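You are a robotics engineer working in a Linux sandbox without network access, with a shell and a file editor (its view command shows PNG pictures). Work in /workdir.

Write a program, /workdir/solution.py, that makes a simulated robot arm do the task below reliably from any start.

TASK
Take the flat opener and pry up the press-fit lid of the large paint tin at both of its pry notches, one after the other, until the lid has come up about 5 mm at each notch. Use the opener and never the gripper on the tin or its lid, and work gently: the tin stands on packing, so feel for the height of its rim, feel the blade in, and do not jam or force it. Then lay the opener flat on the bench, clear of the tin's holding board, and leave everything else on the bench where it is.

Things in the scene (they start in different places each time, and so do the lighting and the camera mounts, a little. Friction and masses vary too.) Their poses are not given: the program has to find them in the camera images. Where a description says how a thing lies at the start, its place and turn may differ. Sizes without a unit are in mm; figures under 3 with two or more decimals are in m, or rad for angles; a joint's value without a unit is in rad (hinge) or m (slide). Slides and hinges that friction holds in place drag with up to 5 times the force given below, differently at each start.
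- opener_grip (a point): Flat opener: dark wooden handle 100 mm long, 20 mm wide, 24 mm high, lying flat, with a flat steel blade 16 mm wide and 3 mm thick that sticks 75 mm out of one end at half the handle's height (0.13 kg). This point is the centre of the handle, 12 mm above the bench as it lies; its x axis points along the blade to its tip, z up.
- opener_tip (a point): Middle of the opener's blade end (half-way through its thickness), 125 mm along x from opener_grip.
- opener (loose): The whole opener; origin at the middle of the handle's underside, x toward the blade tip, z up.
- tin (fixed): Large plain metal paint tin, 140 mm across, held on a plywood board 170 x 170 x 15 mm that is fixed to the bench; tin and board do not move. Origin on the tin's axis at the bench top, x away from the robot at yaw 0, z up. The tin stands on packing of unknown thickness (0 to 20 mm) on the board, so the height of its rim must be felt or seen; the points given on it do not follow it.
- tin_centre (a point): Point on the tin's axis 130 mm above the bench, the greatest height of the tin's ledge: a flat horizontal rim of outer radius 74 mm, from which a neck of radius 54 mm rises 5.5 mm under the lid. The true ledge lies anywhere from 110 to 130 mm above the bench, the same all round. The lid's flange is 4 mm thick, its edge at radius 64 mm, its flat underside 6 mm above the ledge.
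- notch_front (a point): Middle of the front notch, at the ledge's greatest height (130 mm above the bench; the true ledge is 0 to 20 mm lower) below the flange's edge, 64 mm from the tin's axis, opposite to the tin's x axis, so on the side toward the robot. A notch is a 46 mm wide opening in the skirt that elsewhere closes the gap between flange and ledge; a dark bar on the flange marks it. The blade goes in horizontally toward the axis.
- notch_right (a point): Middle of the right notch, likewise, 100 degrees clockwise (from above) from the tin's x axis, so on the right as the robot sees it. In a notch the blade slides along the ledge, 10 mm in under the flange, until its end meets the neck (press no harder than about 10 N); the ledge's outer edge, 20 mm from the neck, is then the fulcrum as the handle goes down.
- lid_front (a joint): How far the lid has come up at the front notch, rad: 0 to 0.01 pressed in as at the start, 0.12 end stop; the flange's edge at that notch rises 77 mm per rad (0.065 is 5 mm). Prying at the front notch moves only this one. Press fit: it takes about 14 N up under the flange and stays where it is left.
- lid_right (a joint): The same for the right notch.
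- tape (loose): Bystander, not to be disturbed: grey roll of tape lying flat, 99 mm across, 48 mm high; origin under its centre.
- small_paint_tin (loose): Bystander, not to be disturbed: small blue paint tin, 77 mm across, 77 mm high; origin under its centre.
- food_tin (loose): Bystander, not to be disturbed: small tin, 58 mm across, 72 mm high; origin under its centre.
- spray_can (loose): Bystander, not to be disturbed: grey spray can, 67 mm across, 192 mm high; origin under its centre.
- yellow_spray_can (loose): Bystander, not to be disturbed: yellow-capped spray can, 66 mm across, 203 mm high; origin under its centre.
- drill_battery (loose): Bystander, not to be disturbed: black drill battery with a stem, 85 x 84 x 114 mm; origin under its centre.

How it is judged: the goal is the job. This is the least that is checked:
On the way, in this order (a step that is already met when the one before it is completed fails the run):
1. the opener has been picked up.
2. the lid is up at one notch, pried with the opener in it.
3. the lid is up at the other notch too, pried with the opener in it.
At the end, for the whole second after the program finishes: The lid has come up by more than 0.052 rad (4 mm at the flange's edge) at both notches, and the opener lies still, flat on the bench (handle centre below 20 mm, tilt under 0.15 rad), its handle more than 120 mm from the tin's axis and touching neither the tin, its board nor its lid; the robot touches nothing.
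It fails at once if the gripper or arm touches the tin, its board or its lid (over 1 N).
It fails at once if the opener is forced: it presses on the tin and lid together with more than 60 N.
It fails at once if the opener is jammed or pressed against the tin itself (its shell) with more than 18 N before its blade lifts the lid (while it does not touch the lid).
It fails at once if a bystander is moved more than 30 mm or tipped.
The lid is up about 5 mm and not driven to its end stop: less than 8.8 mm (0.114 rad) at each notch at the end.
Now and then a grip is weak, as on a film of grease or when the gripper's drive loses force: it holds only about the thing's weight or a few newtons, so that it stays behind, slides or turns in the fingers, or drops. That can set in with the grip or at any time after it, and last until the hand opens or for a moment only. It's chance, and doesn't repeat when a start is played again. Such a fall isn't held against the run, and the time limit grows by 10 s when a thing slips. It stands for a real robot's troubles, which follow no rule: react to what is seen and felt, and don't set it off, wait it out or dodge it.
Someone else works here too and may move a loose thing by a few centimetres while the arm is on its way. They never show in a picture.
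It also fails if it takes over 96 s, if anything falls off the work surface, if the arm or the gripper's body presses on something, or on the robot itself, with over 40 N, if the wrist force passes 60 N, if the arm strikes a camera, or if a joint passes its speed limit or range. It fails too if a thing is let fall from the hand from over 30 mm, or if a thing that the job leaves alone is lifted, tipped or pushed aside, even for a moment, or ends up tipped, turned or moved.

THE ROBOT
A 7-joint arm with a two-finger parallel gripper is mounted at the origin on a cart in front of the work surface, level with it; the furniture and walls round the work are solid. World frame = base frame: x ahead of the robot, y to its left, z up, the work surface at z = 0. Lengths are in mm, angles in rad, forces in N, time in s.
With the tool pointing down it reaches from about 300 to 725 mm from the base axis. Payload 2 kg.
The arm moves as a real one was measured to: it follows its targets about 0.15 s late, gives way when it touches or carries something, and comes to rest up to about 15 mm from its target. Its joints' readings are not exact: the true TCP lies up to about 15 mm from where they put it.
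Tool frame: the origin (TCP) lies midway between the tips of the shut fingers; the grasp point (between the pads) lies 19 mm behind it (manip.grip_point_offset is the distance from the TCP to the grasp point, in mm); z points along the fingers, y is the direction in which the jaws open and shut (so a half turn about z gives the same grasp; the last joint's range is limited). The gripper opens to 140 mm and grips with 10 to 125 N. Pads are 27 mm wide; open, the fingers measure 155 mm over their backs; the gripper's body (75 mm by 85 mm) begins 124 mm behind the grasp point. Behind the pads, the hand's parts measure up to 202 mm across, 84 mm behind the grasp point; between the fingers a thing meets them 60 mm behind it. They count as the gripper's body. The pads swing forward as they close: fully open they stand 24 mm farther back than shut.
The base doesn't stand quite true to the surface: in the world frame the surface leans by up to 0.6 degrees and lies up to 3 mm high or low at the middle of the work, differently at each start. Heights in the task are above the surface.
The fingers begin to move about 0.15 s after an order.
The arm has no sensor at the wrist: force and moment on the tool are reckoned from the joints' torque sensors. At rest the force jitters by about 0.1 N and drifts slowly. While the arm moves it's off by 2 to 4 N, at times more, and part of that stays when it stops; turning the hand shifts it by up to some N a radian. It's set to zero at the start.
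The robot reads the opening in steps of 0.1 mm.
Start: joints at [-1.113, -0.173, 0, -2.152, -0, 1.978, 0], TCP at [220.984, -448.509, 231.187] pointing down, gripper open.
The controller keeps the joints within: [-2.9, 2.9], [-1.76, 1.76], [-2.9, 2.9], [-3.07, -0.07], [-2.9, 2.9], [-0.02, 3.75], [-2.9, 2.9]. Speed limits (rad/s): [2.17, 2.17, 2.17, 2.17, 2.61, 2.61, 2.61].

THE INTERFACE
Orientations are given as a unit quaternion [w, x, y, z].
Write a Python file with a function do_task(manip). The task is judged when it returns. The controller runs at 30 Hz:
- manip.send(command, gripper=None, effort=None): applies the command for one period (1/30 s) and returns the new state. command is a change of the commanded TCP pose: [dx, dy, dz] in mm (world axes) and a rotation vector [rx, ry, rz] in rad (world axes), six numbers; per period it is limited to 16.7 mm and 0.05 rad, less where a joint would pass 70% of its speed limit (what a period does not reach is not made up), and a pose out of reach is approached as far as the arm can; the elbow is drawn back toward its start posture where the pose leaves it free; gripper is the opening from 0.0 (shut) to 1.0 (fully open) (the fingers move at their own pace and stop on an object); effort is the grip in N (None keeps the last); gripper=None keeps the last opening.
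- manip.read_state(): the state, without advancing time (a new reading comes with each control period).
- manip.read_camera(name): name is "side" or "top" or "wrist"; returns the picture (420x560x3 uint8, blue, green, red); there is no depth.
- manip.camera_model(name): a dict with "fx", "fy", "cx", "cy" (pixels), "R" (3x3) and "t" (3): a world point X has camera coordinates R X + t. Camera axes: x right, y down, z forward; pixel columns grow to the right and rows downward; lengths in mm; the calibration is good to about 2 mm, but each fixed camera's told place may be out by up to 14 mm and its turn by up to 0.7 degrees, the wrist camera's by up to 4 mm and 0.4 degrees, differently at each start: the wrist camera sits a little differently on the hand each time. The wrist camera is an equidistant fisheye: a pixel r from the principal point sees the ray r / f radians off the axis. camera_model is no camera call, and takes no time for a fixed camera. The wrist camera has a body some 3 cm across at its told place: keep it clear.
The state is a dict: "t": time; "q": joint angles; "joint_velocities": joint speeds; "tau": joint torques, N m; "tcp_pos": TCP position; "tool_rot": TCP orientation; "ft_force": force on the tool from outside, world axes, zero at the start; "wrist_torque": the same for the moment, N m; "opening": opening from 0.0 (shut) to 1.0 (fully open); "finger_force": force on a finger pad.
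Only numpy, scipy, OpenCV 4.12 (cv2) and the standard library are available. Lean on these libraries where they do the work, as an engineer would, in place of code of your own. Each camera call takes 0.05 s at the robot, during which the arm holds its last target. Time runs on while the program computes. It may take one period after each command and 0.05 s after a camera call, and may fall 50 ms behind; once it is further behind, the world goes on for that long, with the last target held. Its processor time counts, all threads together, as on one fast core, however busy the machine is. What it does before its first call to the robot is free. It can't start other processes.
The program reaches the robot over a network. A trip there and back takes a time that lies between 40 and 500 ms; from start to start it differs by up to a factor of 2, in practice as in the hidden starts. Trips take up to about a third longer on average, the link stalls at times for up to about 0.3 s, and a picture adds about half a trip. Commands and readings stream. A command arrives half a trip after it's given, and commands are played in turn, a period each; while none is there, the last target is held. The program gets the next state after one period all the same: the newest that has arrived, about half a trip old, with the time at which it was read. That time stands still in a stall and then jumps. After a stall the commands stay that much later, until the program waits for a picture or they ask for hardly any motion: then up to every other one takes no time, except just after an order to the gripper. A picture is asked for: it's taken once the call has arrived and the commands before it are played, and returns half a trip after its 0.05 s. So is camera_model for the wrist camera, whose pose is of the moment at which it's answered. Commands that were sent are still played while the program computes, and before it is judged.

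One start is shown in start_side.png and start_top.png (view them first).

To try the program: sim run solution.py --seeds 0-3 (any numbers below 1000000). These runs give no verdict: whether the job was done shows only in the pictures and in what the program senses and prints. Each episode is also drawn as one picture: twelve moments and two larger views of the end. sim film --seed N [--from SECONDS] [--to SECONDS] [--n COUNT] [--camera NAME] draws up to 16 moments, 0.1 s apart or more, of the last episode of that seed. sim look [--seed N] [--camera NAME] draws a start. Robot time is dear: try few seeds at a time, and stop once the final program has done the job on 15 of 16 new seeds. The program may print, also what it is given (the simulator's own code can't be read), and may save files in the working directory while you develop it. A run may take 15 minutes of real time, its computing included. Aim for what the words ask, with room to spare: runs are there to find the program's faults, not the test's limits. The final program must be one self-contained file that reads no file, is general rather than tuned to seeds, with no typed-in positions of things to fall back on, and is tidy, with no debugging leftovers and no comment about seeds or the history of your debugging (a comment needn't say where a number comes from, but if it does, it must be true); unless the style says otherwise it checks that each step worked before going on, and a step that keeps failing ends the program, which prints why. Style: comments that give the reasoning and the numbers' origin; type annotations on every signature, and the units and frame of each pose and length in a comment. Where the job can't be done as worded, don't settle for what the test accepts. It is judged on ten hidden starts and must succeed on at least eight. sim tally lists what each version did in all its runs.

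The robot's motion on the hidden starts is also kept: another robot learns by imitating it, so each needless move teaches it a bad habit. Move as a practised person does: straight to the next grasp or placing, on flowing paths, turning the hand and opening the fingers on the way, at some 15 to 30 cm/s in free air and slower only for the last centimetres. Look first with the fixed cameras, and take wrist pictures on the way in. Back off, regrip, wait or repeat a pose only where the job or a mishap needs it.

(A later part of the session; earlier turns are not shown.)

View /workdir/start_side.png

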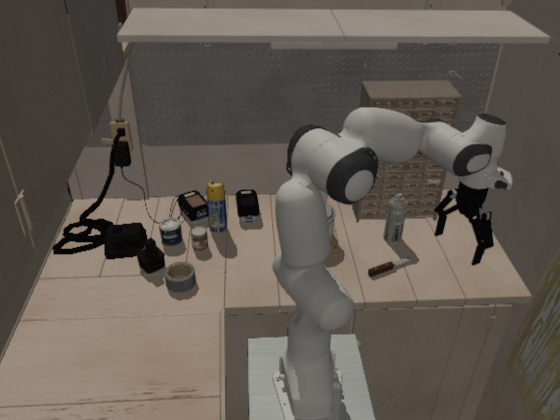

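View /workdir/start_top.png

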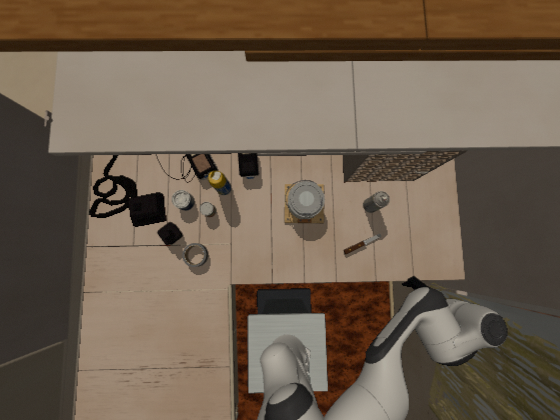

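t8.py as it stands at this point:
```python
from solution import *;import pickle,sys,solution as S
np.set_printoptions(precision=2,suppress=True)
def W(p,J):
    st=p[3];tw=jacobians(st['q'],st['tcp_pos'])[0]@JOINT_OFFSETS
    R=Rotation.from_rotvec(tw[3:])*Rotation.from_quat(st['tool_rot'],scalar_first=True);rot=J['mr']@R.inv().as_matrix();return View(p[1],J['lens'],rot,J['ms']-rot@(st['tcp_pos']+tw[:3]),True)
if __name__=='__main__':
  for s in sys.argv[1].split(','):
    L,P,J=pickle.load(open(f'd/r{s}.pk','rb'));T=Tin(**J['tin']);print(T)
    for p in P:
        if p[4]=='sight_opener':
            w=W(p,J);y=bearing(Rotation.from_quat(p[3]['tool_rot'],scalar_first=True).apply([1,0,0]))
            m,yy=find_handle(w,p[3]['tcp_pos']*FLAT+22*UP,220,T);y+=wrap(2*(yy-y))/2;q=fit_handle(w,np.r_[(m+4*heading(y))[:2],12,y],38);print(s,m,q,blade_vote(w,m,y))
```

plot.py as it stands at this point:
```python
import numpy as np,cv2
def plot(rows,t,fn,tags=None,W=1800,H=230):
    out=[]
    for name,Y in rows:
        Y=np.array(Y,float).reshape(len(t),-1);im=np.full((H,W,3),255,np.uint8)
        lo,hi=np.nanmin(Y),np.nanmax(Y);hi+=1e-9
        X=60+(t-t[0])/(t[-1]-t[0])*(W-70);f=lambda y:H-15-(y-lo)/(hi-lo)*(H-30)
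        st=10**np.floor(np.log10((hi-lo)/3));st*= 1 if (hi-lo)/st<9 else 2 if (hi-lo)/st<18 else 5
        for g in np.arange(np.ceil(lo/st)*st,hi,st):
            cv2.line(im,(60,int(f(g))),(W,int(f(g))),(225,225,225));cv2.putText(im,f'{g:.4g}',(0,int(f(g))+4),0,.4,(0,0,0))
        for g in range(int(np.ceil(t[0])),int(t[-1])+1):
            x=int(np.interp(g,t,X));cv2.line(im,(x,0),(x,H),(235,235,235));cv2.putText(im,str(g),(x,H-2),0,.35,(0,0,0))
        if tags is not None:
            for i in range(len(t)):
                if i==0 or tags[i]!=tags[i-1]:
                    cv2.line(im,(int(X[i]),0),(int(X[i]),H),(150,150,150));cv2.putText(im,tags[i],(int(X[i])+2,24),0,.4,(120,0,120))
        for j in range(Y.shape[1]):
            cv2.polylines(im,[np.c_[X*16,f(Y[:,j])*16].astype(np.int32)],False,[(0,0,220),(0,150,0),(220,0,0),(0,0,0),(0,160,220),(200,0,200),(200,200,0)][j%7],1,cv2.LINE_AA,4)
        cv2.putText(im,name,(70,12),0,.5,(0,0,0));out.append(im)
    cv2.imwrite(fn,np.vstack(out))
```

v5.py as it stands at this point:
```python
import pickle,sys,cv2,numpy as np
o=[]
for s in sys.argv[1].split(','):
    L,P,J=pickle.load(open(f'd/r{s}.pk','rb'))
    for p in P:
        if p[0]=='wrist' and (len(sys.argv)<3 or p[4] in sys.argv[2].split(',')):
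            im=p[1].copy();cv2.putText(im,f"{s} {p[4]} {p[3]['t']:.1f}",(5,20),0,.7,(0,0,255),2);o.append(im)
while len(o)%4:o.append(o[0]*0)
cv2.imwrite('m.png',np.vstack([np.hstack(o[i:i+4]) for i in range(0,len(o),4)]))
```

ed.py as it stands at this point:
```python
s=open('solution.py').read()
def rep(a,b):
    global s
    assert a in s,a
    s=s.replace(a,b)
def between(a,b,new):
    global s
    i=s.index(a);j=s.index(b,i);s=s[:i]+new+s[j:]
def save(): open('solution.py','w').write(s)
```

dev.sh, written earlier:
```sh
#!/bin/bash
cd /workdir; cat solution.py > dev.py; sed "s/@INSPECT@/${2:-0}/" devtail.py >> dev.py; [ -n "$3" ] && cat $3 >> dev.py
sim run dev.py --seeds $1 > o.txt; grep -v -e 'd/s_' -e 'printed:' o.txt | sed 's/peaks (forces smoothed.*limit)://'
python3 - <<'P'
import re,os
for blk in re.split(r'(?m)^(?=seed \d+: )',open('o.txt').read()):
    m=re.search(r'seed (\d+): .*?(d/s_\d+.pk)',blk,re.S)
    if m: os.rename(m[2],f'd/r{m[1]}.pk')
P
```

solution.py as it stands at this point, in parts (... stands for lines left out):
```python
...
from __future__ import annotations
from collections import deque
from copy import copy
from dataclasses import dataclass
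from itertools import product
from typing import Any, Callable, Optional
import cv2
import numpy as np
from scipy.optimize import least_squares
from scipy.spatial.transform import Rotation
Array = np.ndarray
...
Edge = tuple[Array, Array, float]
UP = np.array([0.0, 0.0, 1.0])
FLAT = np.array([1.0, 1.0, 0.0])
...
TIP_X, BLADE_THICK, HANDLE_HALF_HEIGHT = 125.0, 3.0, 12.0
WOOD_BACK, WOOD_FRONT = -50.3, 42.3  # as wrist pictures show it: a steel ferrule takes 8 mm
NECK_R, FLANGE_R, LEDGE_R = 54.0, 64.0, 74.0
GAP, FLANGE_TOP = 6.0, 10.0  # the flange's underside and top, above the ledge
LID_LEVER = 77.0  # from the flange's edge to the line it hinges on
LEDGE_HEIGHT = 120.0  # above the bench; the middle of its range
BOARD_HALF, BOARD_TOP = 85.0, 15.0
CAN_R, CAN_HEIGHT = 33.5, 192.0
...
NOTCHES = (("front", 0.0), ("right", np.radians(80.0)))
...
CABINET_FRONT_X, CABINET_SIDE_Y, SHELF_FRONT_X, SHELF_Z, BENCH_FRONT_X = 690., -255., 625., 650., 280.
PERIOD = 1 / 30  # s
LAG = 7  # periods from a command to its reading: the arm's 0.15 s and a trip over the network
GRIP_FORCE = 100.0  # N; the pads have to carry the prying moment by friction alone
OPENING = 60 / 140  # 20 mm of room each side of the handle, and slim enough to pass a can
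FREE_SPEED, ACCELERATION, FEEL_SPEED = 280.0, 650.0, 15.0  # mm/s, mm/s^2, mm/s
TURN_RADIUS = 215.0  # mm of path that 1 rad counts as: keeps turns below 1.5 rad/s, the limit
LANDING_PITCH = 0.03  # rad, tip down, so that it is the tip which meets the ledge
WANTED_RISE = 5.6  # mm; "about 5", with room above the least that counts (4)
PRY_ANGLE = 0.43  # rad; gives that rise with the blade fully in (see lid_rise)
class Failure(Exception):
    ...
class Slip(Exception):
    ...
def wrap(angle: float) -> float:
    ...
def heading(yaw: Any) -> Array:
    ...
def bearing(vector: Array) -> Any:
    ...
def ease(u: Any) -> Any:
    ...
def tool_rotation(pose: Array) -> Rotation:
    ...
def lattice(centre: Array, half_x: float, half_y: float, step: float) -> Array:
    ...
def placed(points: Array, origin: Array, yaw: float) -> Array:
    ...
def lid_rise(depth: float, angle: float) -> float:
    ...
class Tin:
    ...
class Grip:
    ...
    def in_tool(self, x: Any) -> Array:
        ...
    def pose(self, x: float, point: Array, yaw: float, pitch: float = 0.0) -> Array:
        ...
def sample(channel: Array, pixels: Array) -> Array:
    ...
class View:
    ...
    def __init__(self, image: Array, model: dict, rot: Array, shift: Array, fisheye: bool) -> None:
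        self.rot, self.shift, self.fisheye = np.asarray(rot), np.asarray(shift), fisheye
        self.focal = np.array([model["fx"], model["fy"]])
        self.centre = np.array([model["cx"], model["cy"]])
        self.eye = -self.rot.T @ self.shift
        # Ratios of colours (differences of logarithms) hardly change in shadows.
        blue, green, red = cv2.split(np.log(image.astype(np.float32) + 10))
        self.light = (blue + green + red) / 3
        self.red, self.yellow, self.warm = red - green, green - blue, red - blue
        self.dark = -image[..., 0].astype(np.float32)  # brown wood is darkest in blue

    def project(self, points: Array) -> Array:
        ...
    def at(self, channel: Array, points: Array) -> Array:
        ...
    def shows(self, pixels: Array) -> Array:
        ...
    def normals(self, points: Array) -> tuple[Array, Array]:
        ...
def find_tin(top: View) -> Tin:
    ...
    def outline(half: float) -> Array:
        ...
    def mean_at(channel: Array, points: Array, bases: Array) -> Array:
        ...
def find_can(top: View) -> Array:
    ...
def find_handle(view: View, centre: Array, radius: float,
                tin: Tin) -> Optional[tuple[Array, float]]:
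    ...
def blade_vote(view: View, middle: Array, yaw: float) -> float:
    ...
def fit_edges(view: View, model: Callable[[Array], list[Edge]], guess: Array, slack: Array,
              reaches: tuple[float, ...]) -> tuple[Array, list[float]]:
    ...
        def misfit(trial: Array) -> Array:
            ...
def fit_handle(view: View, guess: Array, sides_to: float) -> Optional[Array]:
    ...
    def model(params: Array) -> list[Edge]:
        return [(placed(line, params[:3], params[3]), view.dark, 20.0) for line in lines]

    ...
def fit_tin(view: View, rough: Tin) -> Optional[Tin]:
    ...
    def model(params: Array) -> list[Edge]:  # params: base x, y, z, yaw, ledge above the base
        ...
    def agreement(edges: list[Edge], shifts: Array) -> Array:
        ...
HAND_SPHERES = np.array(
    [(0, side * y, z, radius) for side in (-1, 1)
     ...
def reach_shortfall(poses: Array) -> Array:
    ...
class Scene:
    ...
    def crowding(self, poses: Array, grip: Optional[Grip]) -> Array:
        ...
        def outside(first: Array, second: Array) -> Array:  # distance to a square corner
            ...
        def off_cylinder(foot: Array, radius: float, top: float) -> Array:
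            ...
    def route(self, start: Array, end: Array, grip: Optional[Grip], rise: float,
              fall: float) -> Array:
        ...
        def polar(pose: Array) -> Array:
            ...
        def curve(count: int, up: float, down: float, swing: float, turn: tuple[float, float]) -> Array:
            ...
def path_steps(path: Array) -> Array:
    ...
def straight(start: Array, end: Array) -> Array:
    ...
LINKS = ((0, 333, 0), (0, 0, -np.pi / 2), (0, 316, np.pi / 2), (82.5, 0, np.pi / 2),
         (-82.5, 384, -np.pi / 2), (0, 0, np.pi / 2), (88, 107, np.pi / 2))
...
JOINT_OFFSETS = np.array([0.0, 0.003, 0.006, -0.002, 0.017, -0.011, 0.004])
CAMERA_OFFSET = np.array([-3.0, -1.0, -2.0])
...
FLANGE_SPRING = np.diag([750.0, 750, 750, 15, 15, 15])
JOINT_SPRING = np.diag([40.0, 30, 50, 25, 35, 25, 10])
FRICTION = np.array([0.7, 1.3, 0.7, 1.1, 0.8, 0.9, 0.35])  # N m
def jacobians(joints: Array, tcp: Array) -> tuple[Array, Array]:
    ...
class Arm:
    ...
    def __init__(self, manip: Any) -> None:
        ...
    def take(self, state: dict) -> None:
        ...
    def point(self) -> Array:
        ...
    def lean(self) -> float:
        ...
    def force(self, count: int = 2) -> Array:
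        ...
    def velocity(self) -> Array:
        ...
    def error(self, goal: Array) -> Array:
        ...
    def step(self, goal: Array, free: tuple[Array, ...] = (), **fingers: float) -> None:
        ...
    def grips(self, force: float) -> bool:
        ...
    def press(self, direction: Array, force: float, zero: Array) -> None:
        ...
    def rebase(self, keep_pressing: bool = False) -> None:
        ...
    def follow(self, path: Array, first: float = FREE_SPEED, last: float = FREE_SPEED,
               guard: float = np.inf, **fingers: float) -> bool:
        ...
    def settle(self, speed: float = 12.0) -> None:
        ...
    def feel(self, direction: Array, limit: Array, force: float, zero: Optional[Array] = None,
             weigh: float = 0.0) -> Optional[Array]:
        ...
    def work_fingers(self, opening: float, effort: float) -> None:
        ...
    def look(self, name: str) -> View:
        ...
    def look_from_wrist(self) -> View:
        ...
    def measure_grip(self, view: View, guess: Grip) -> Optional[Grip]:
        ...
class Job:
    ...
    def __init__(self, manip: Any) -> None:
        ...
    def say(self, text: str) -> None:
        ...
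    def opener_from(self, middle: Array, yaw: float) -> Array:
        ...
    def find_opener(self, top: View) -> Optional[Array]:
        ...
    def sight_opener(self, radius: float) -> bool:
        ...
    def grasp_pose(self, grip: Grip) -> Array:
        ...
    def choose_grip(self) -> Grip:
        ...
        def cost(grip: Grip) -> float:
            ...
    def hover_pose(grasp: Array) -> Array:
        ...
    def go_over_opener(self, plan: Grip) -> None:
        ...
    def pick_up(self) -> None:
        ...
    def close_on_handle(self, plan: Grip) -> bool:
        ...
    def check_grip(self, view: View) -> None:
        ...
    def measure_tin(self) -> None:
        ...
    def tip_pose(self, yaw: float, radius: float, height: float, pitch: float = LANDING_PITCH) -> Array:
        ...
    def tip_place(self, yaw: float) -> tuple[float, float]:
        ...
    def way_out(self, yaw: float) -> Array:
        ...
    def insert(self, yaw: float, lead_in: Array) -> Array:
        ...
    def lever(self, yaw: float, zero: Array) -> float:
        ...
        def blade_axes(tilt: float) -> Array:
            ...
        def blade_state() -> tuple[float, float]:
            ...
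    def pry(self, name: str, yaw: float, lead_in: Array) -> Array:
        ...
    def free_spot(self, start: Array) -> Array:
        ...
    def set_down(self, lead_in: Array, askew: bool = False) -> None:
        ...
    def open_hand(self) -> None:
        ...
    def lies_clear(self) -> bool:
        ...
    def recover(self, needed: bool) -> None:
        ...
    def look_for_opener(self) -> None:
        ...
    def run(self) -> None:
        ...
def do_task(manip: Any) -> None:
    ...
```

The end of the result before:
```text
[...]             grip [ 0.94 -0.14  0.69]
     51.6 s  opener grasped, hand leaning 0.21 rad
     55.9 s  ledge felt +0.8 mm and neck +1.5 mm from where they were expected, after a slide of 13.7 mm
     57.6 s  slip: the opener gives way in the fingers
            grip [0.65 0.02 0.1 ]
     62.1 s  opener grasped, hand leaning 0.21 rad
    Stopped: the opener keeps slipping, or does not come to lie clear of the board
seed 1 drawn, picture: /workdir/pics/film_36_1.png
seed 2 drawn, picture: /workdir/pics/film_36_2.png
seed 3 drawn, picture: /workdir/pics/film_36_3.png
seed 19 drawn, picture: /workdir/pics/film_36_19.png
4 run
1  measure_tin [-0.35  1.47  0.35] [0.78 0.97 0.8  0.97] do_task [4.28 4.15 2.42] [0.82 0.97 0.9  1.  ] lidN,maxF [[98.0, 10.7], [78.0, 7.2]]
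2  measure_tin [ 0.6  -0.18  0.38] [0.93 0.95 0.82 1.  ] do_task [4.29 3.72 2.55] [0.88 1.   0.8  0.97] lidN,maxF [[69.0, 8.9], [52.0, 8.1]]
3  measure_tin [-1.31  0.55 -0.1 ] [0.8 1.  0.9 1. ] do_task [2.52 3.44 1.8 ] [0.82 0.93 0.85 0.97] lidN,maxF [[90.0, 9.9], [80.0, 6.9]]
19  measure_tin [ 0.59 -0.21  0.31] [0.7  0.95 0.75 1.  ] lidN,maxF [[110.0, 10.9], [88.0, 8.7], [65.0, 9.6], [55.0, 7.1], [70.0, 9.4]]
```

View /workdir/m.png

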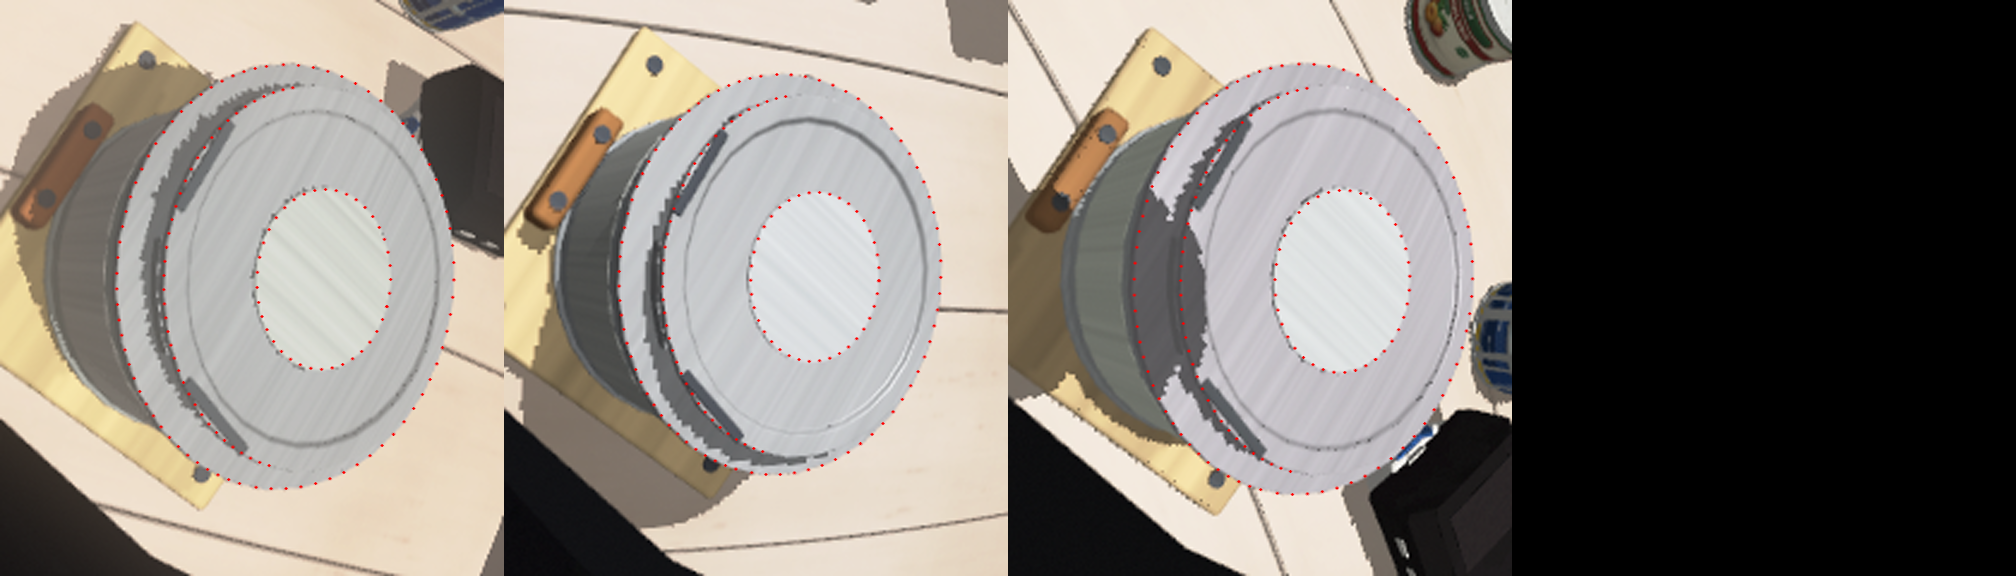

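```bash
cd /workdir; cat > v6.py <<'E'
from t8 import *;from plot import plot
def segs(L):
    tags=[l['tag'] for l in L]
    for i in range(1,len(L)):
        if tags[i-1]=='lever' and tags[i]!='lever':
            k=i-1
            while tags[k]=='lever':k-=1
            k0=k
            while tags[k0]=='feel':k0-=1
            yield k0+1,k+1,i
def true(l):
    tw=jacobians(l['q'],l['tcp_pos'])[0]@JOINT_OFFSETS;R=Rotation.from_rotvec(tw[3:])*Rotation.from_quat(l['tool_rot'],scalar_first=True);return l['tcp_pos']+tw[:3],R
if __name__=='__main__':
  A=[];B=[];rows=[];tg=[]
  for s in sys.argv[1].split(','):
    L,P,J=pickle.load(open(f'd/r{s}.pk','rb'))
    for k0,k,i in list(segs(L))[:3]:
        z=L[k0+3:k0+22];F0=np.mean([l['ft_force'] for l in z],0);M0=np.mean([l['wrist_torque'] for l in z],0);h=heading(L[k]['goal'][3]);n=np.cross(UP,h)
        for l in L[k0:k]:
            p,R=true(l);F=l['ft_force']-F0;A.append(np.cross(R.apply(UP),F)@n);B.append((l['wrist_torque']-M0-np.cross(R.apply(l['focus'])/1000,F))@n)
        p,R=true(L[k-1]);ful=p+R.apply(L[k]['focus'])-20*h-1.5*UP;l0=L[k-1]['goal'][4]-.03
        for j,l in enumerate(L[k-25:i+14]):
            p,R=true(l);F=l['ft_force']-F0;th=l0-R.as_euler('ZYX')[1];tip=p+R.apply(l['focus'])-ful
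            M=l['wrist_torque']-M0+np.cross(p-351*R.apply(UP)-ful,F)/1000
            rows.append([th,tip@(np.cos(th)*h+np.sin(th)*UP),tip@(np.cos(th)*UP-np.sin(th)*h)-1.5,tip@n,F@h,F@n,F[2],M@n,M@h]);tg.append(s+l['tag'][:2])
  A,B=np.array(A),np.array(B);print('D',A@B/(A@A));r=np.array(rows)
  plot([('tilt',r[:,0]),('depth',r[:,1].clip(12,24)),('above, lateral',r[:,2:4].clip(-6,6)),('F in,left,up',r[:,4:7]),('M about fulcrum: pitch, roll',r[:,7:9])],np.arange(len(r))/30,'m.png',tg,W=2000)
E
python3 v6.py 2,3,19; cp m.png m2.png; python3 v5.py 19,1 lever,measure_tin,close_on_handle
```

View /workdir/m2.png

View /workdir/m.png

```text
D 0.2326050283423255
```

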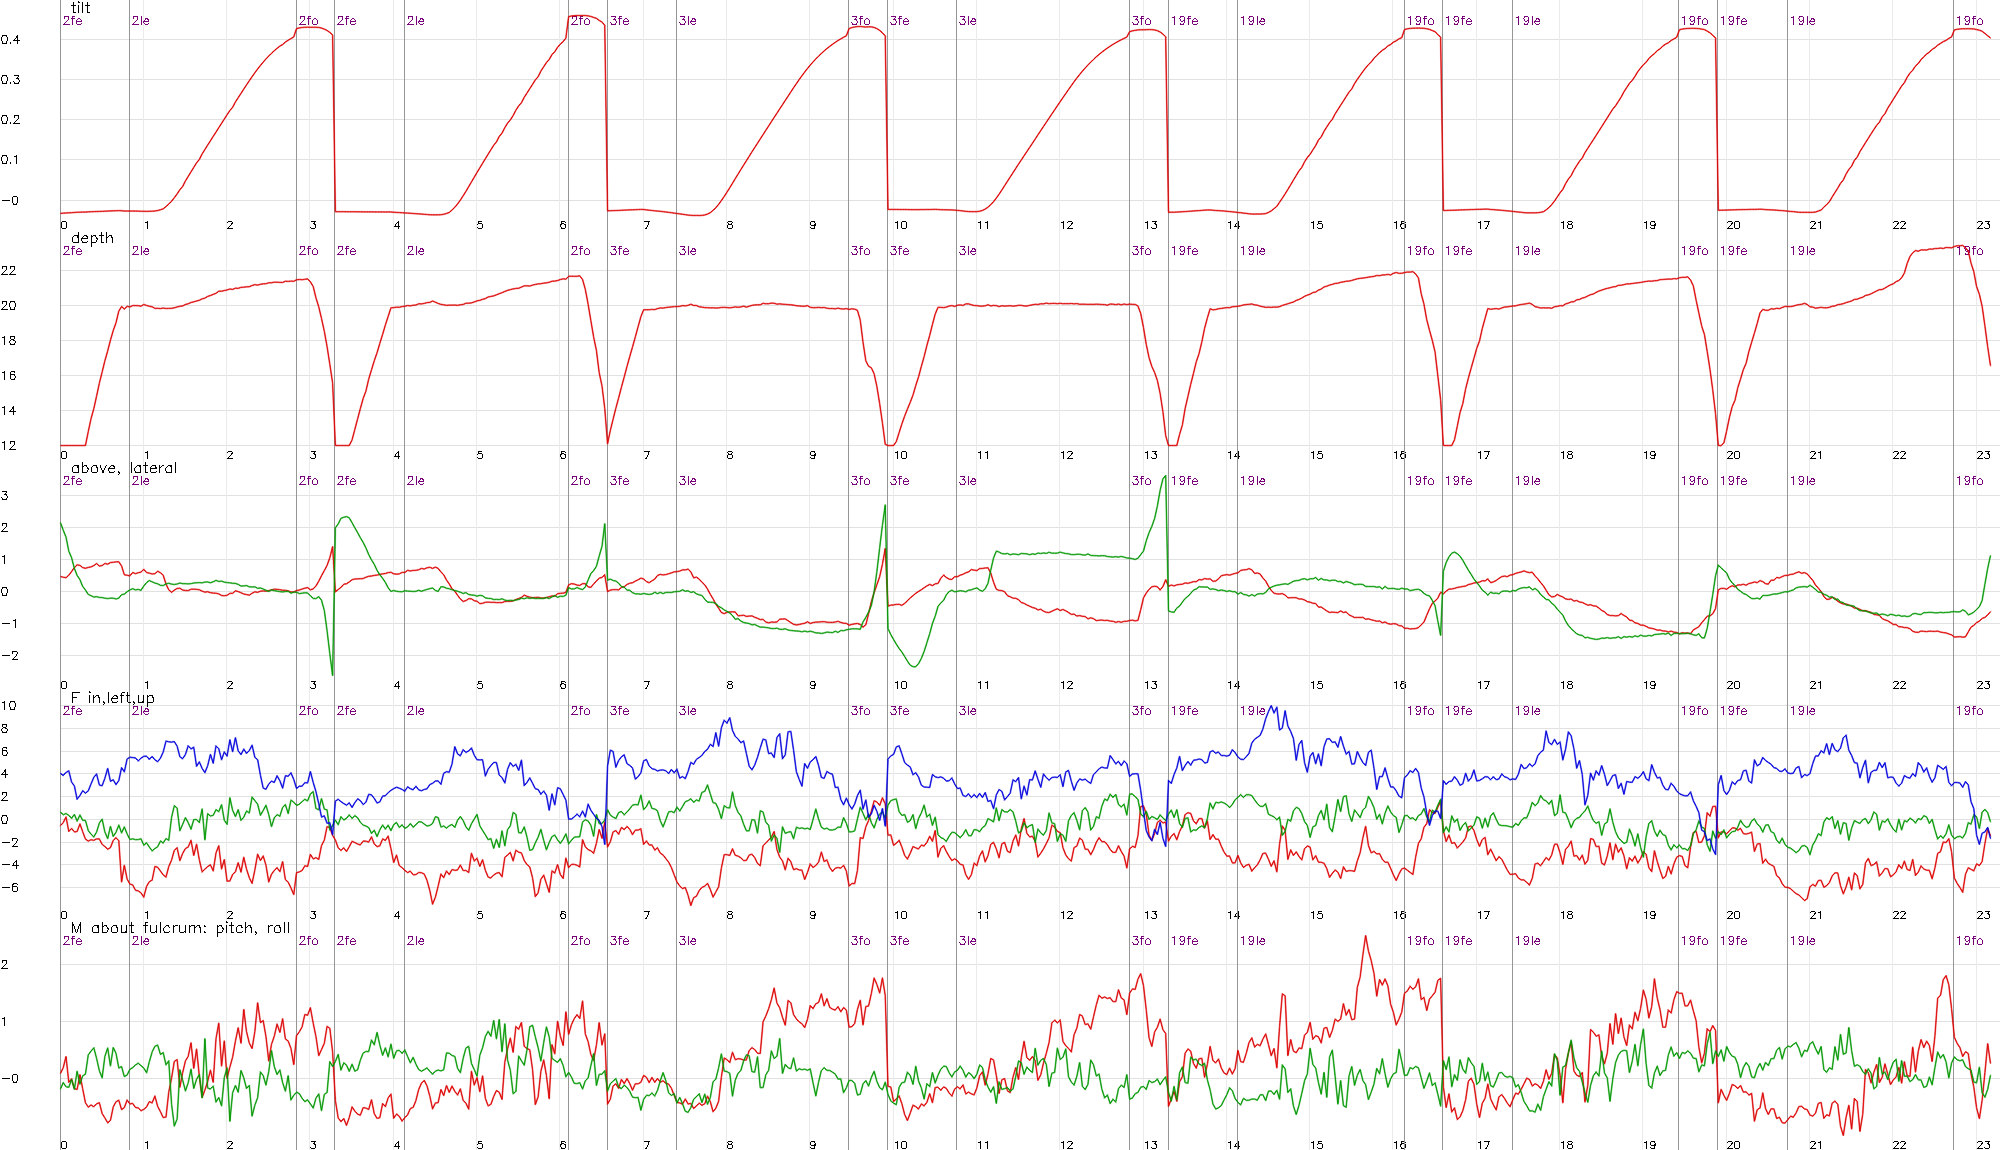

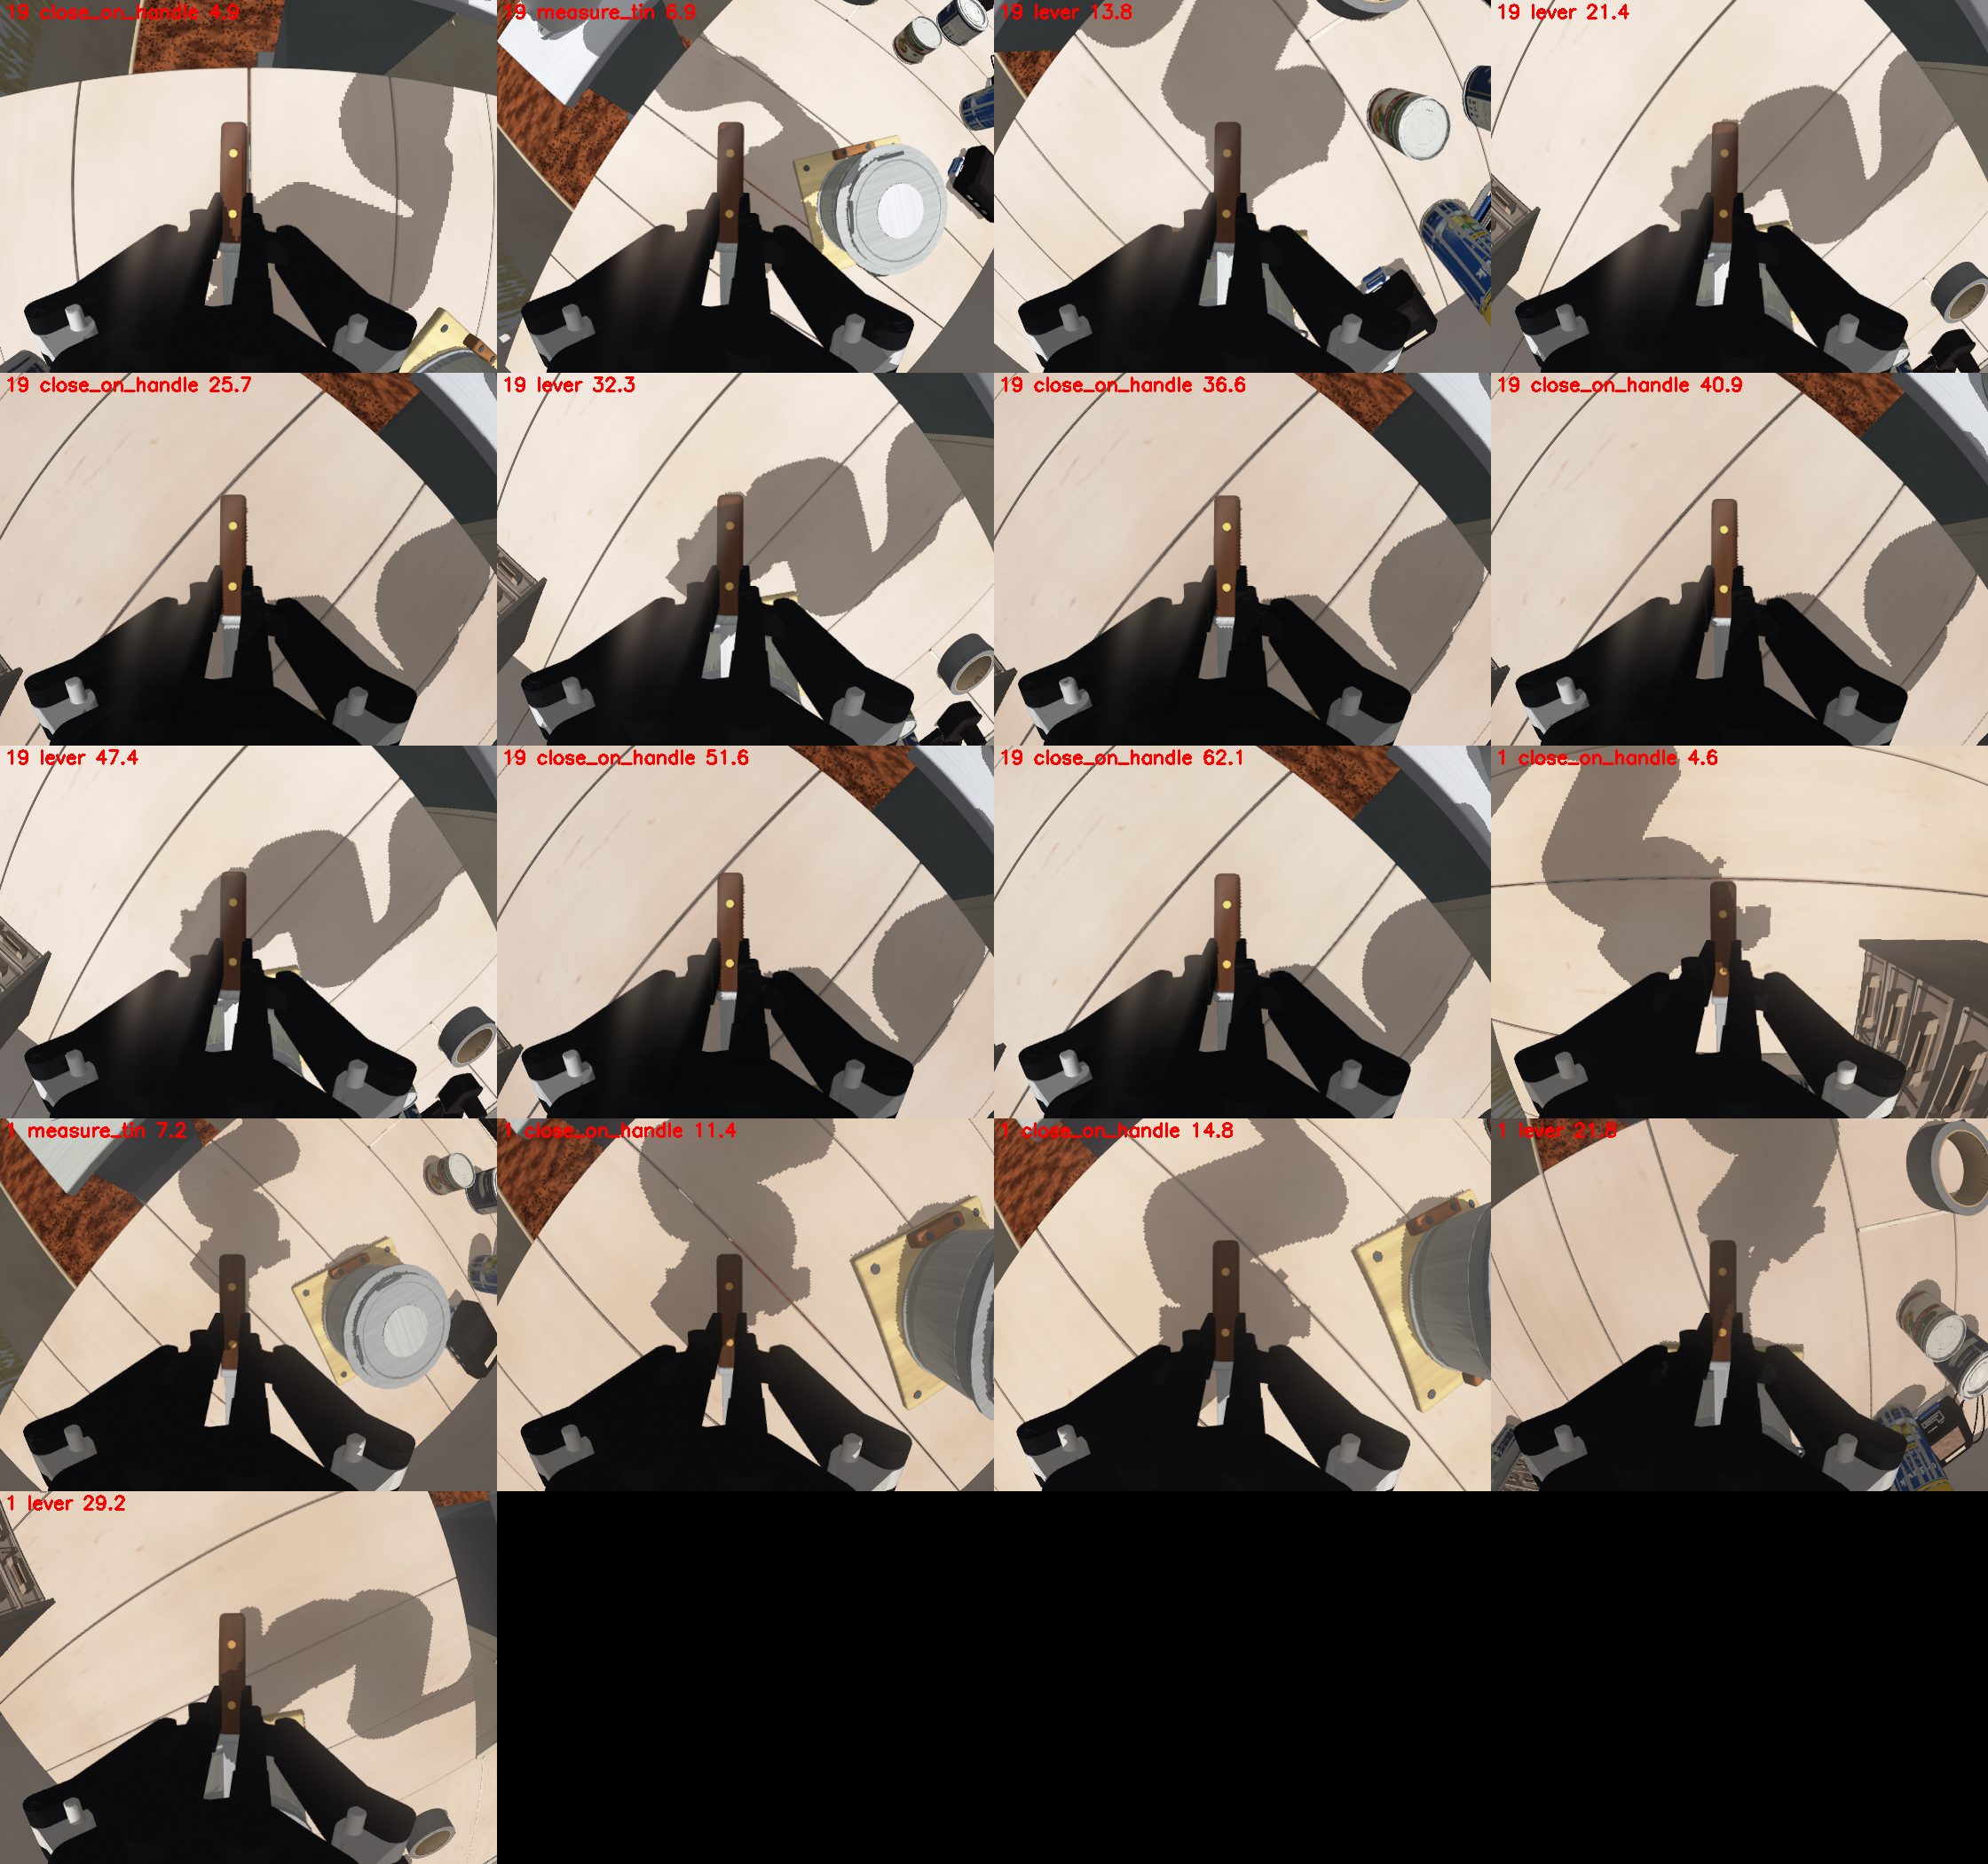

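```bash
cd /workdir; python3 - <<'E'
from ed import *
rep("""        self.dark = -image[..., 0].astype(np.float32)  # brown wood is darkest in blue
""","""        self.wood = self.warm + self.red - self.light  # browner and darker than any shadow
""")
rep("view.dark, 20.0)","view.wood, 0.6)")
save()
E
cat > t9.py <<'E'
from t8 import *
for s in sys.argv[1].split(','):
    L,P,J=pickle.load(open(f'd/r{s}.pk','rb'));a=Arm.__new__(Arm);a.mount_rot,a.mount_shift=J['mr'],J['ms'];o=[]
    for p in P:
        if p[4] in('close_on_handle','measure_tin','lever','insert'):
            if p[4][0]=='c':
                ln=Rotation.from_quat(p[3]['tool_rot'],scalar_first=True).as_euler('ZYX')[1];g=Grip(np.array([-20 if s!='1' or p[3]['t']>12 else -8,0,3.]),ln)
                g0=a.measure_grip(W(p,J),g)
                if g0 is None:g0=a.measure_grip(W(p,J),Grip(g.centre+[-8,0,0],ln))
                g=g0 or g;o.append('\n  '+str(g0 and g0.centre))
            else:r=a.measure_grip(W(p,J),g);o.append(str(r and r.centre-g.centre))
    print(s,*o)
E
python3 t9.py 1,2,3,19,8,29,0; python3 t8.py 1,2,3,19,29
cat > touch.py <<'E'
_pry=Job.pry
def _top(s,yaw,lead):
    a=s.arm;a.follow(np.r_[lead,s.scene.route(lead[-1],s.tip_pose(yaw,58,24),s.grip,0,35)],first=30,last=15);a.feel(-UP,(s.scene.tin.ledge)*UP,2.5);r,h=s.tip_place(yaw);return h+s.scene.tin.ledge,s.way_out(yaw)
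def _pry2(s,name,yaw,lead):
    z0,lead=_top(s,yaw,lead) if name=='front' else (np.nan,lead)
    lead=_pry(s,name,yaw,lead);z1,lead=_top(s,yaw,lead);print('   TOUCH before %.2f after %.2f'%(z0-s.scene.tin.ledge-10,z1-s.scene.tin.ledge-10));return lead
Job.pry=_pry2
E
./dev.sh 3,4 1 touch.py; python3 gt.py 3,4
```

```text
1 
  [-8.77 -0.12 -6.17] [ 0.   -0.03 -0.06] 
  [-9.03 -0.17 -9.68] 
  [-18.58  -0.12   4.65] [-0.04  0.08  0.13] [0.12 0.06 0.19]
2 
  [-18.82  -0.3    0.98] [-0.37  0.    0.6 ] [-0.27  0.06 -0.02] [-0.22  0.15  1.21]
3 
  [-20.79  -0.29   2.52] 
  [-20.15  -0.27   2.72] [-0.22  0.16  0.62] [-0.14  0.09  0.48] [-0.12  0.04 -0.07]
19 
  [-18.56   0.12   4.49] [ 0.04 -0.    0.04] [-0.02 -0.1  -0.13] [-0.04 -0.03 -0.03] 
  [-18.58   0.1    4.52] [-0.09 -0.11  0.19] 
  [-17.7   -0.03   5.3 ] 
  [-16.24   0.04   0.69] [ 0.04 -0.11 -0.82] 
  [-15.22  -0.03   0.95] 
  [-14.58  -0.01   0.89]
8 
  [-20.31  -0.07   0.77] 
  [-20.32  -0.11   0.54] [-0.21  0.05 -0.14] [-0.27  0.05  0.36] [-0.2   0.04 -0.28]
29 
  [-25.86   0.73  -1.46] [-0.18  0.15  0.57] [-0.12  0.12  0.01] [-0.13  0.32 -0.01] 
  [-20.56   1.46  19.08]
0 
  [-20.79  -0.03  15.81] [ 0.04 -0.21  0.18] [0.03 1.41 0.16] [0.07 0.09 0.23] [ 0.01  0.06 -0.09]
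Tin(base=array([622.77,  42.23,   0.09]), yaw=np.float64(-0.2849733362444909), ledge=np.float64(124.26124691176402))
1 [ 589.02 -264.95   22.  ] [ 588.29 -264.85   26.36   -1.56] 0.2193146
1 [ 471.07 -118.25   22.  ] [ 473.23 -121.43   12.44   -0.77] 0.21110107
1 [ 515.19 -175.48   22.  ] [ 515.7  -171.89   12.23    1.11] 0.24245726
Tin(base=array([541.97, -62.92,   8.7 ]), yaw=np.float64(-0.556987373748476), ledge=np.float64(115.03413411061248))
2 [ 512.68 -433.88   22.  ] [ 506.85 -431.69    9.87    2.78] 0.17951383
2 [ 390.4  -250.57   22.  ] [ 391.61 -248.03    5.18    0.86] 0.16033727
Tin(base=array([585.5,  74.3,   0.1]), yaw=np.float64(0.4657169790589735), ledge=np.float64(126.77099218374883))
3 [ 529.45 -306.94   22.  ] [ 527.89 -302.53   10.34    1.78] 0.19374855
3 [ 663.2  -157.31   22.  ] [ 660.43 -150.67   10.51    1.86] 0.1716412
Tin(base=array([624.04,  -3.16,   7.06]), yaw=np.float64(-0.6813382849957064), ledge=np.float64(116.97009069328683))
19 [ 375.03 -223.97   22.  ] [ 379.73 -222.49   11.64   -0.01] 0.1946898
Tin(base=array([494.02,  46.55,  -3.62]), yaw=np.float64(-0.10053900253168857), ledge=np.float64(116.94715468673581))
29 [ 574.11 -437.44   22.  ] [ 568.88 -435.25   17.84    2.6 ] 0.25044948
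29 [ 424.52 -185.58   22.  ] [ 426.82 -181.76   13.54    1.26] 0.2850344
29 [ 427.67 -189.23   22.  ] [ 428.17 -182.8    15.59    1.26] 0.29570246
29 [ 428.08 -189.3    22.  ] [ 430.52 -183.81   13.29    1.28] 0.28610215
seed 3: ran (37.48 s, 0.29 s of it while the program computed)
   {'wrist_N': 7.78, 'joint_speed': 0.48}; upsets: ['opener was moved 25 mm at 1.6 s']
            grip [-0.74 -0.12 -0.16]
      5.6 s  opener grasped, hand leaning 0.22 rad
      8.6 s  tin at [5.856e+02 7.430e+01 5.000e-01], yaw 0.47, ledge seen at 126.3
            grip [-0.27  0.2   0.94]
     16.1 s  ledge felt -2.1 mm and neck +1.0 mm from where they were expected, after a slide of 13.6 mm
            grip [-0.21  0.05  0.53]
     18.2 s  front notch: lid up 5.4 mm
       TOUCH before 0.12 after 5.95
     25.2 s  ledge felt +1.4 mm and neck +3.4 mm from where they were expected, after a slide of 11.9 mm
            grip [-0.09 -0.04 -0.03]
     27.4 s  right notch: lid up 5.4 mm
       TOUCH before nan after 3.66
     33.2 s  the opener lies on the bench: done
seed 4: ran (48.1 s, 0.17 s of it while the program computed)
   {'wrist_N': 6.89, 'joint_speed': 0.47}
            grip [-1.39 -0.19 -1.33]
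      5.0 s  the grip is weak
            grip [-0.98 -0.15 -0.8 ]
      6.2 s  opener grasped, hand leaning 0.20 rad
      8.7 s  tin at [ 6.379e+02  1.590e+01 -4.000e-01], yaw -0.47, ledge seen at 129.2
            grip [0.04 0.08 0.42]
     15.0 s  the blade slid over the lid
            grip [0.05 0.04 0.3 ]
     18.1 s  the blade passed outside the ledge
            grip [-0.01  0.09  0.68]
     22.4 s  ledge felt -0.8 mm and neck -0.6 mm from where they were expected, after a slide of 14.3 mm
            grip [-0.08  0.1   0.89]
     24.6 s  front notch: lid up 5.4 mm
       TOUCH before -0.10 after 3.81
     31.4 s  the blade slid over the lid
            grip [0.02 0.36 0.23]
     35.4 s  ledge felt +0.3 mm and neck +6.4 mm from where they were expected, after a slide of 14.0 mm
            grip [-0.1   0.37  0.84]
     37.8 s  right notch: lid up 5.4 mm
       TOUCH before nan after 3.33
     44.0 s  the opener lies on the bench: done
seed 3 drawn, picture: /workdir/pics/film_38_3.png
seed 4 drawn, picture: /workdir/pics/film_38_4.png
2 run
3  measure_tin [-1.44  0.6  -0.01] [0.8  0.93 0.9  0.95] do_task [2.17 3.52 1.73] [0.78 0.9  0.88 1.  ] lidN,maxF [[93.0, 10.7], [72.0, 7.9]]
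4  measure_tin [0.48 0.78 0.33] [0.85 0.88 0.9  1.  ] do_task [4.21 3.79 2.14] [0.8  1.   0.85 1.  ] lidN,maxF [[82.0, 9.0], [75.0, 7.3]]
```

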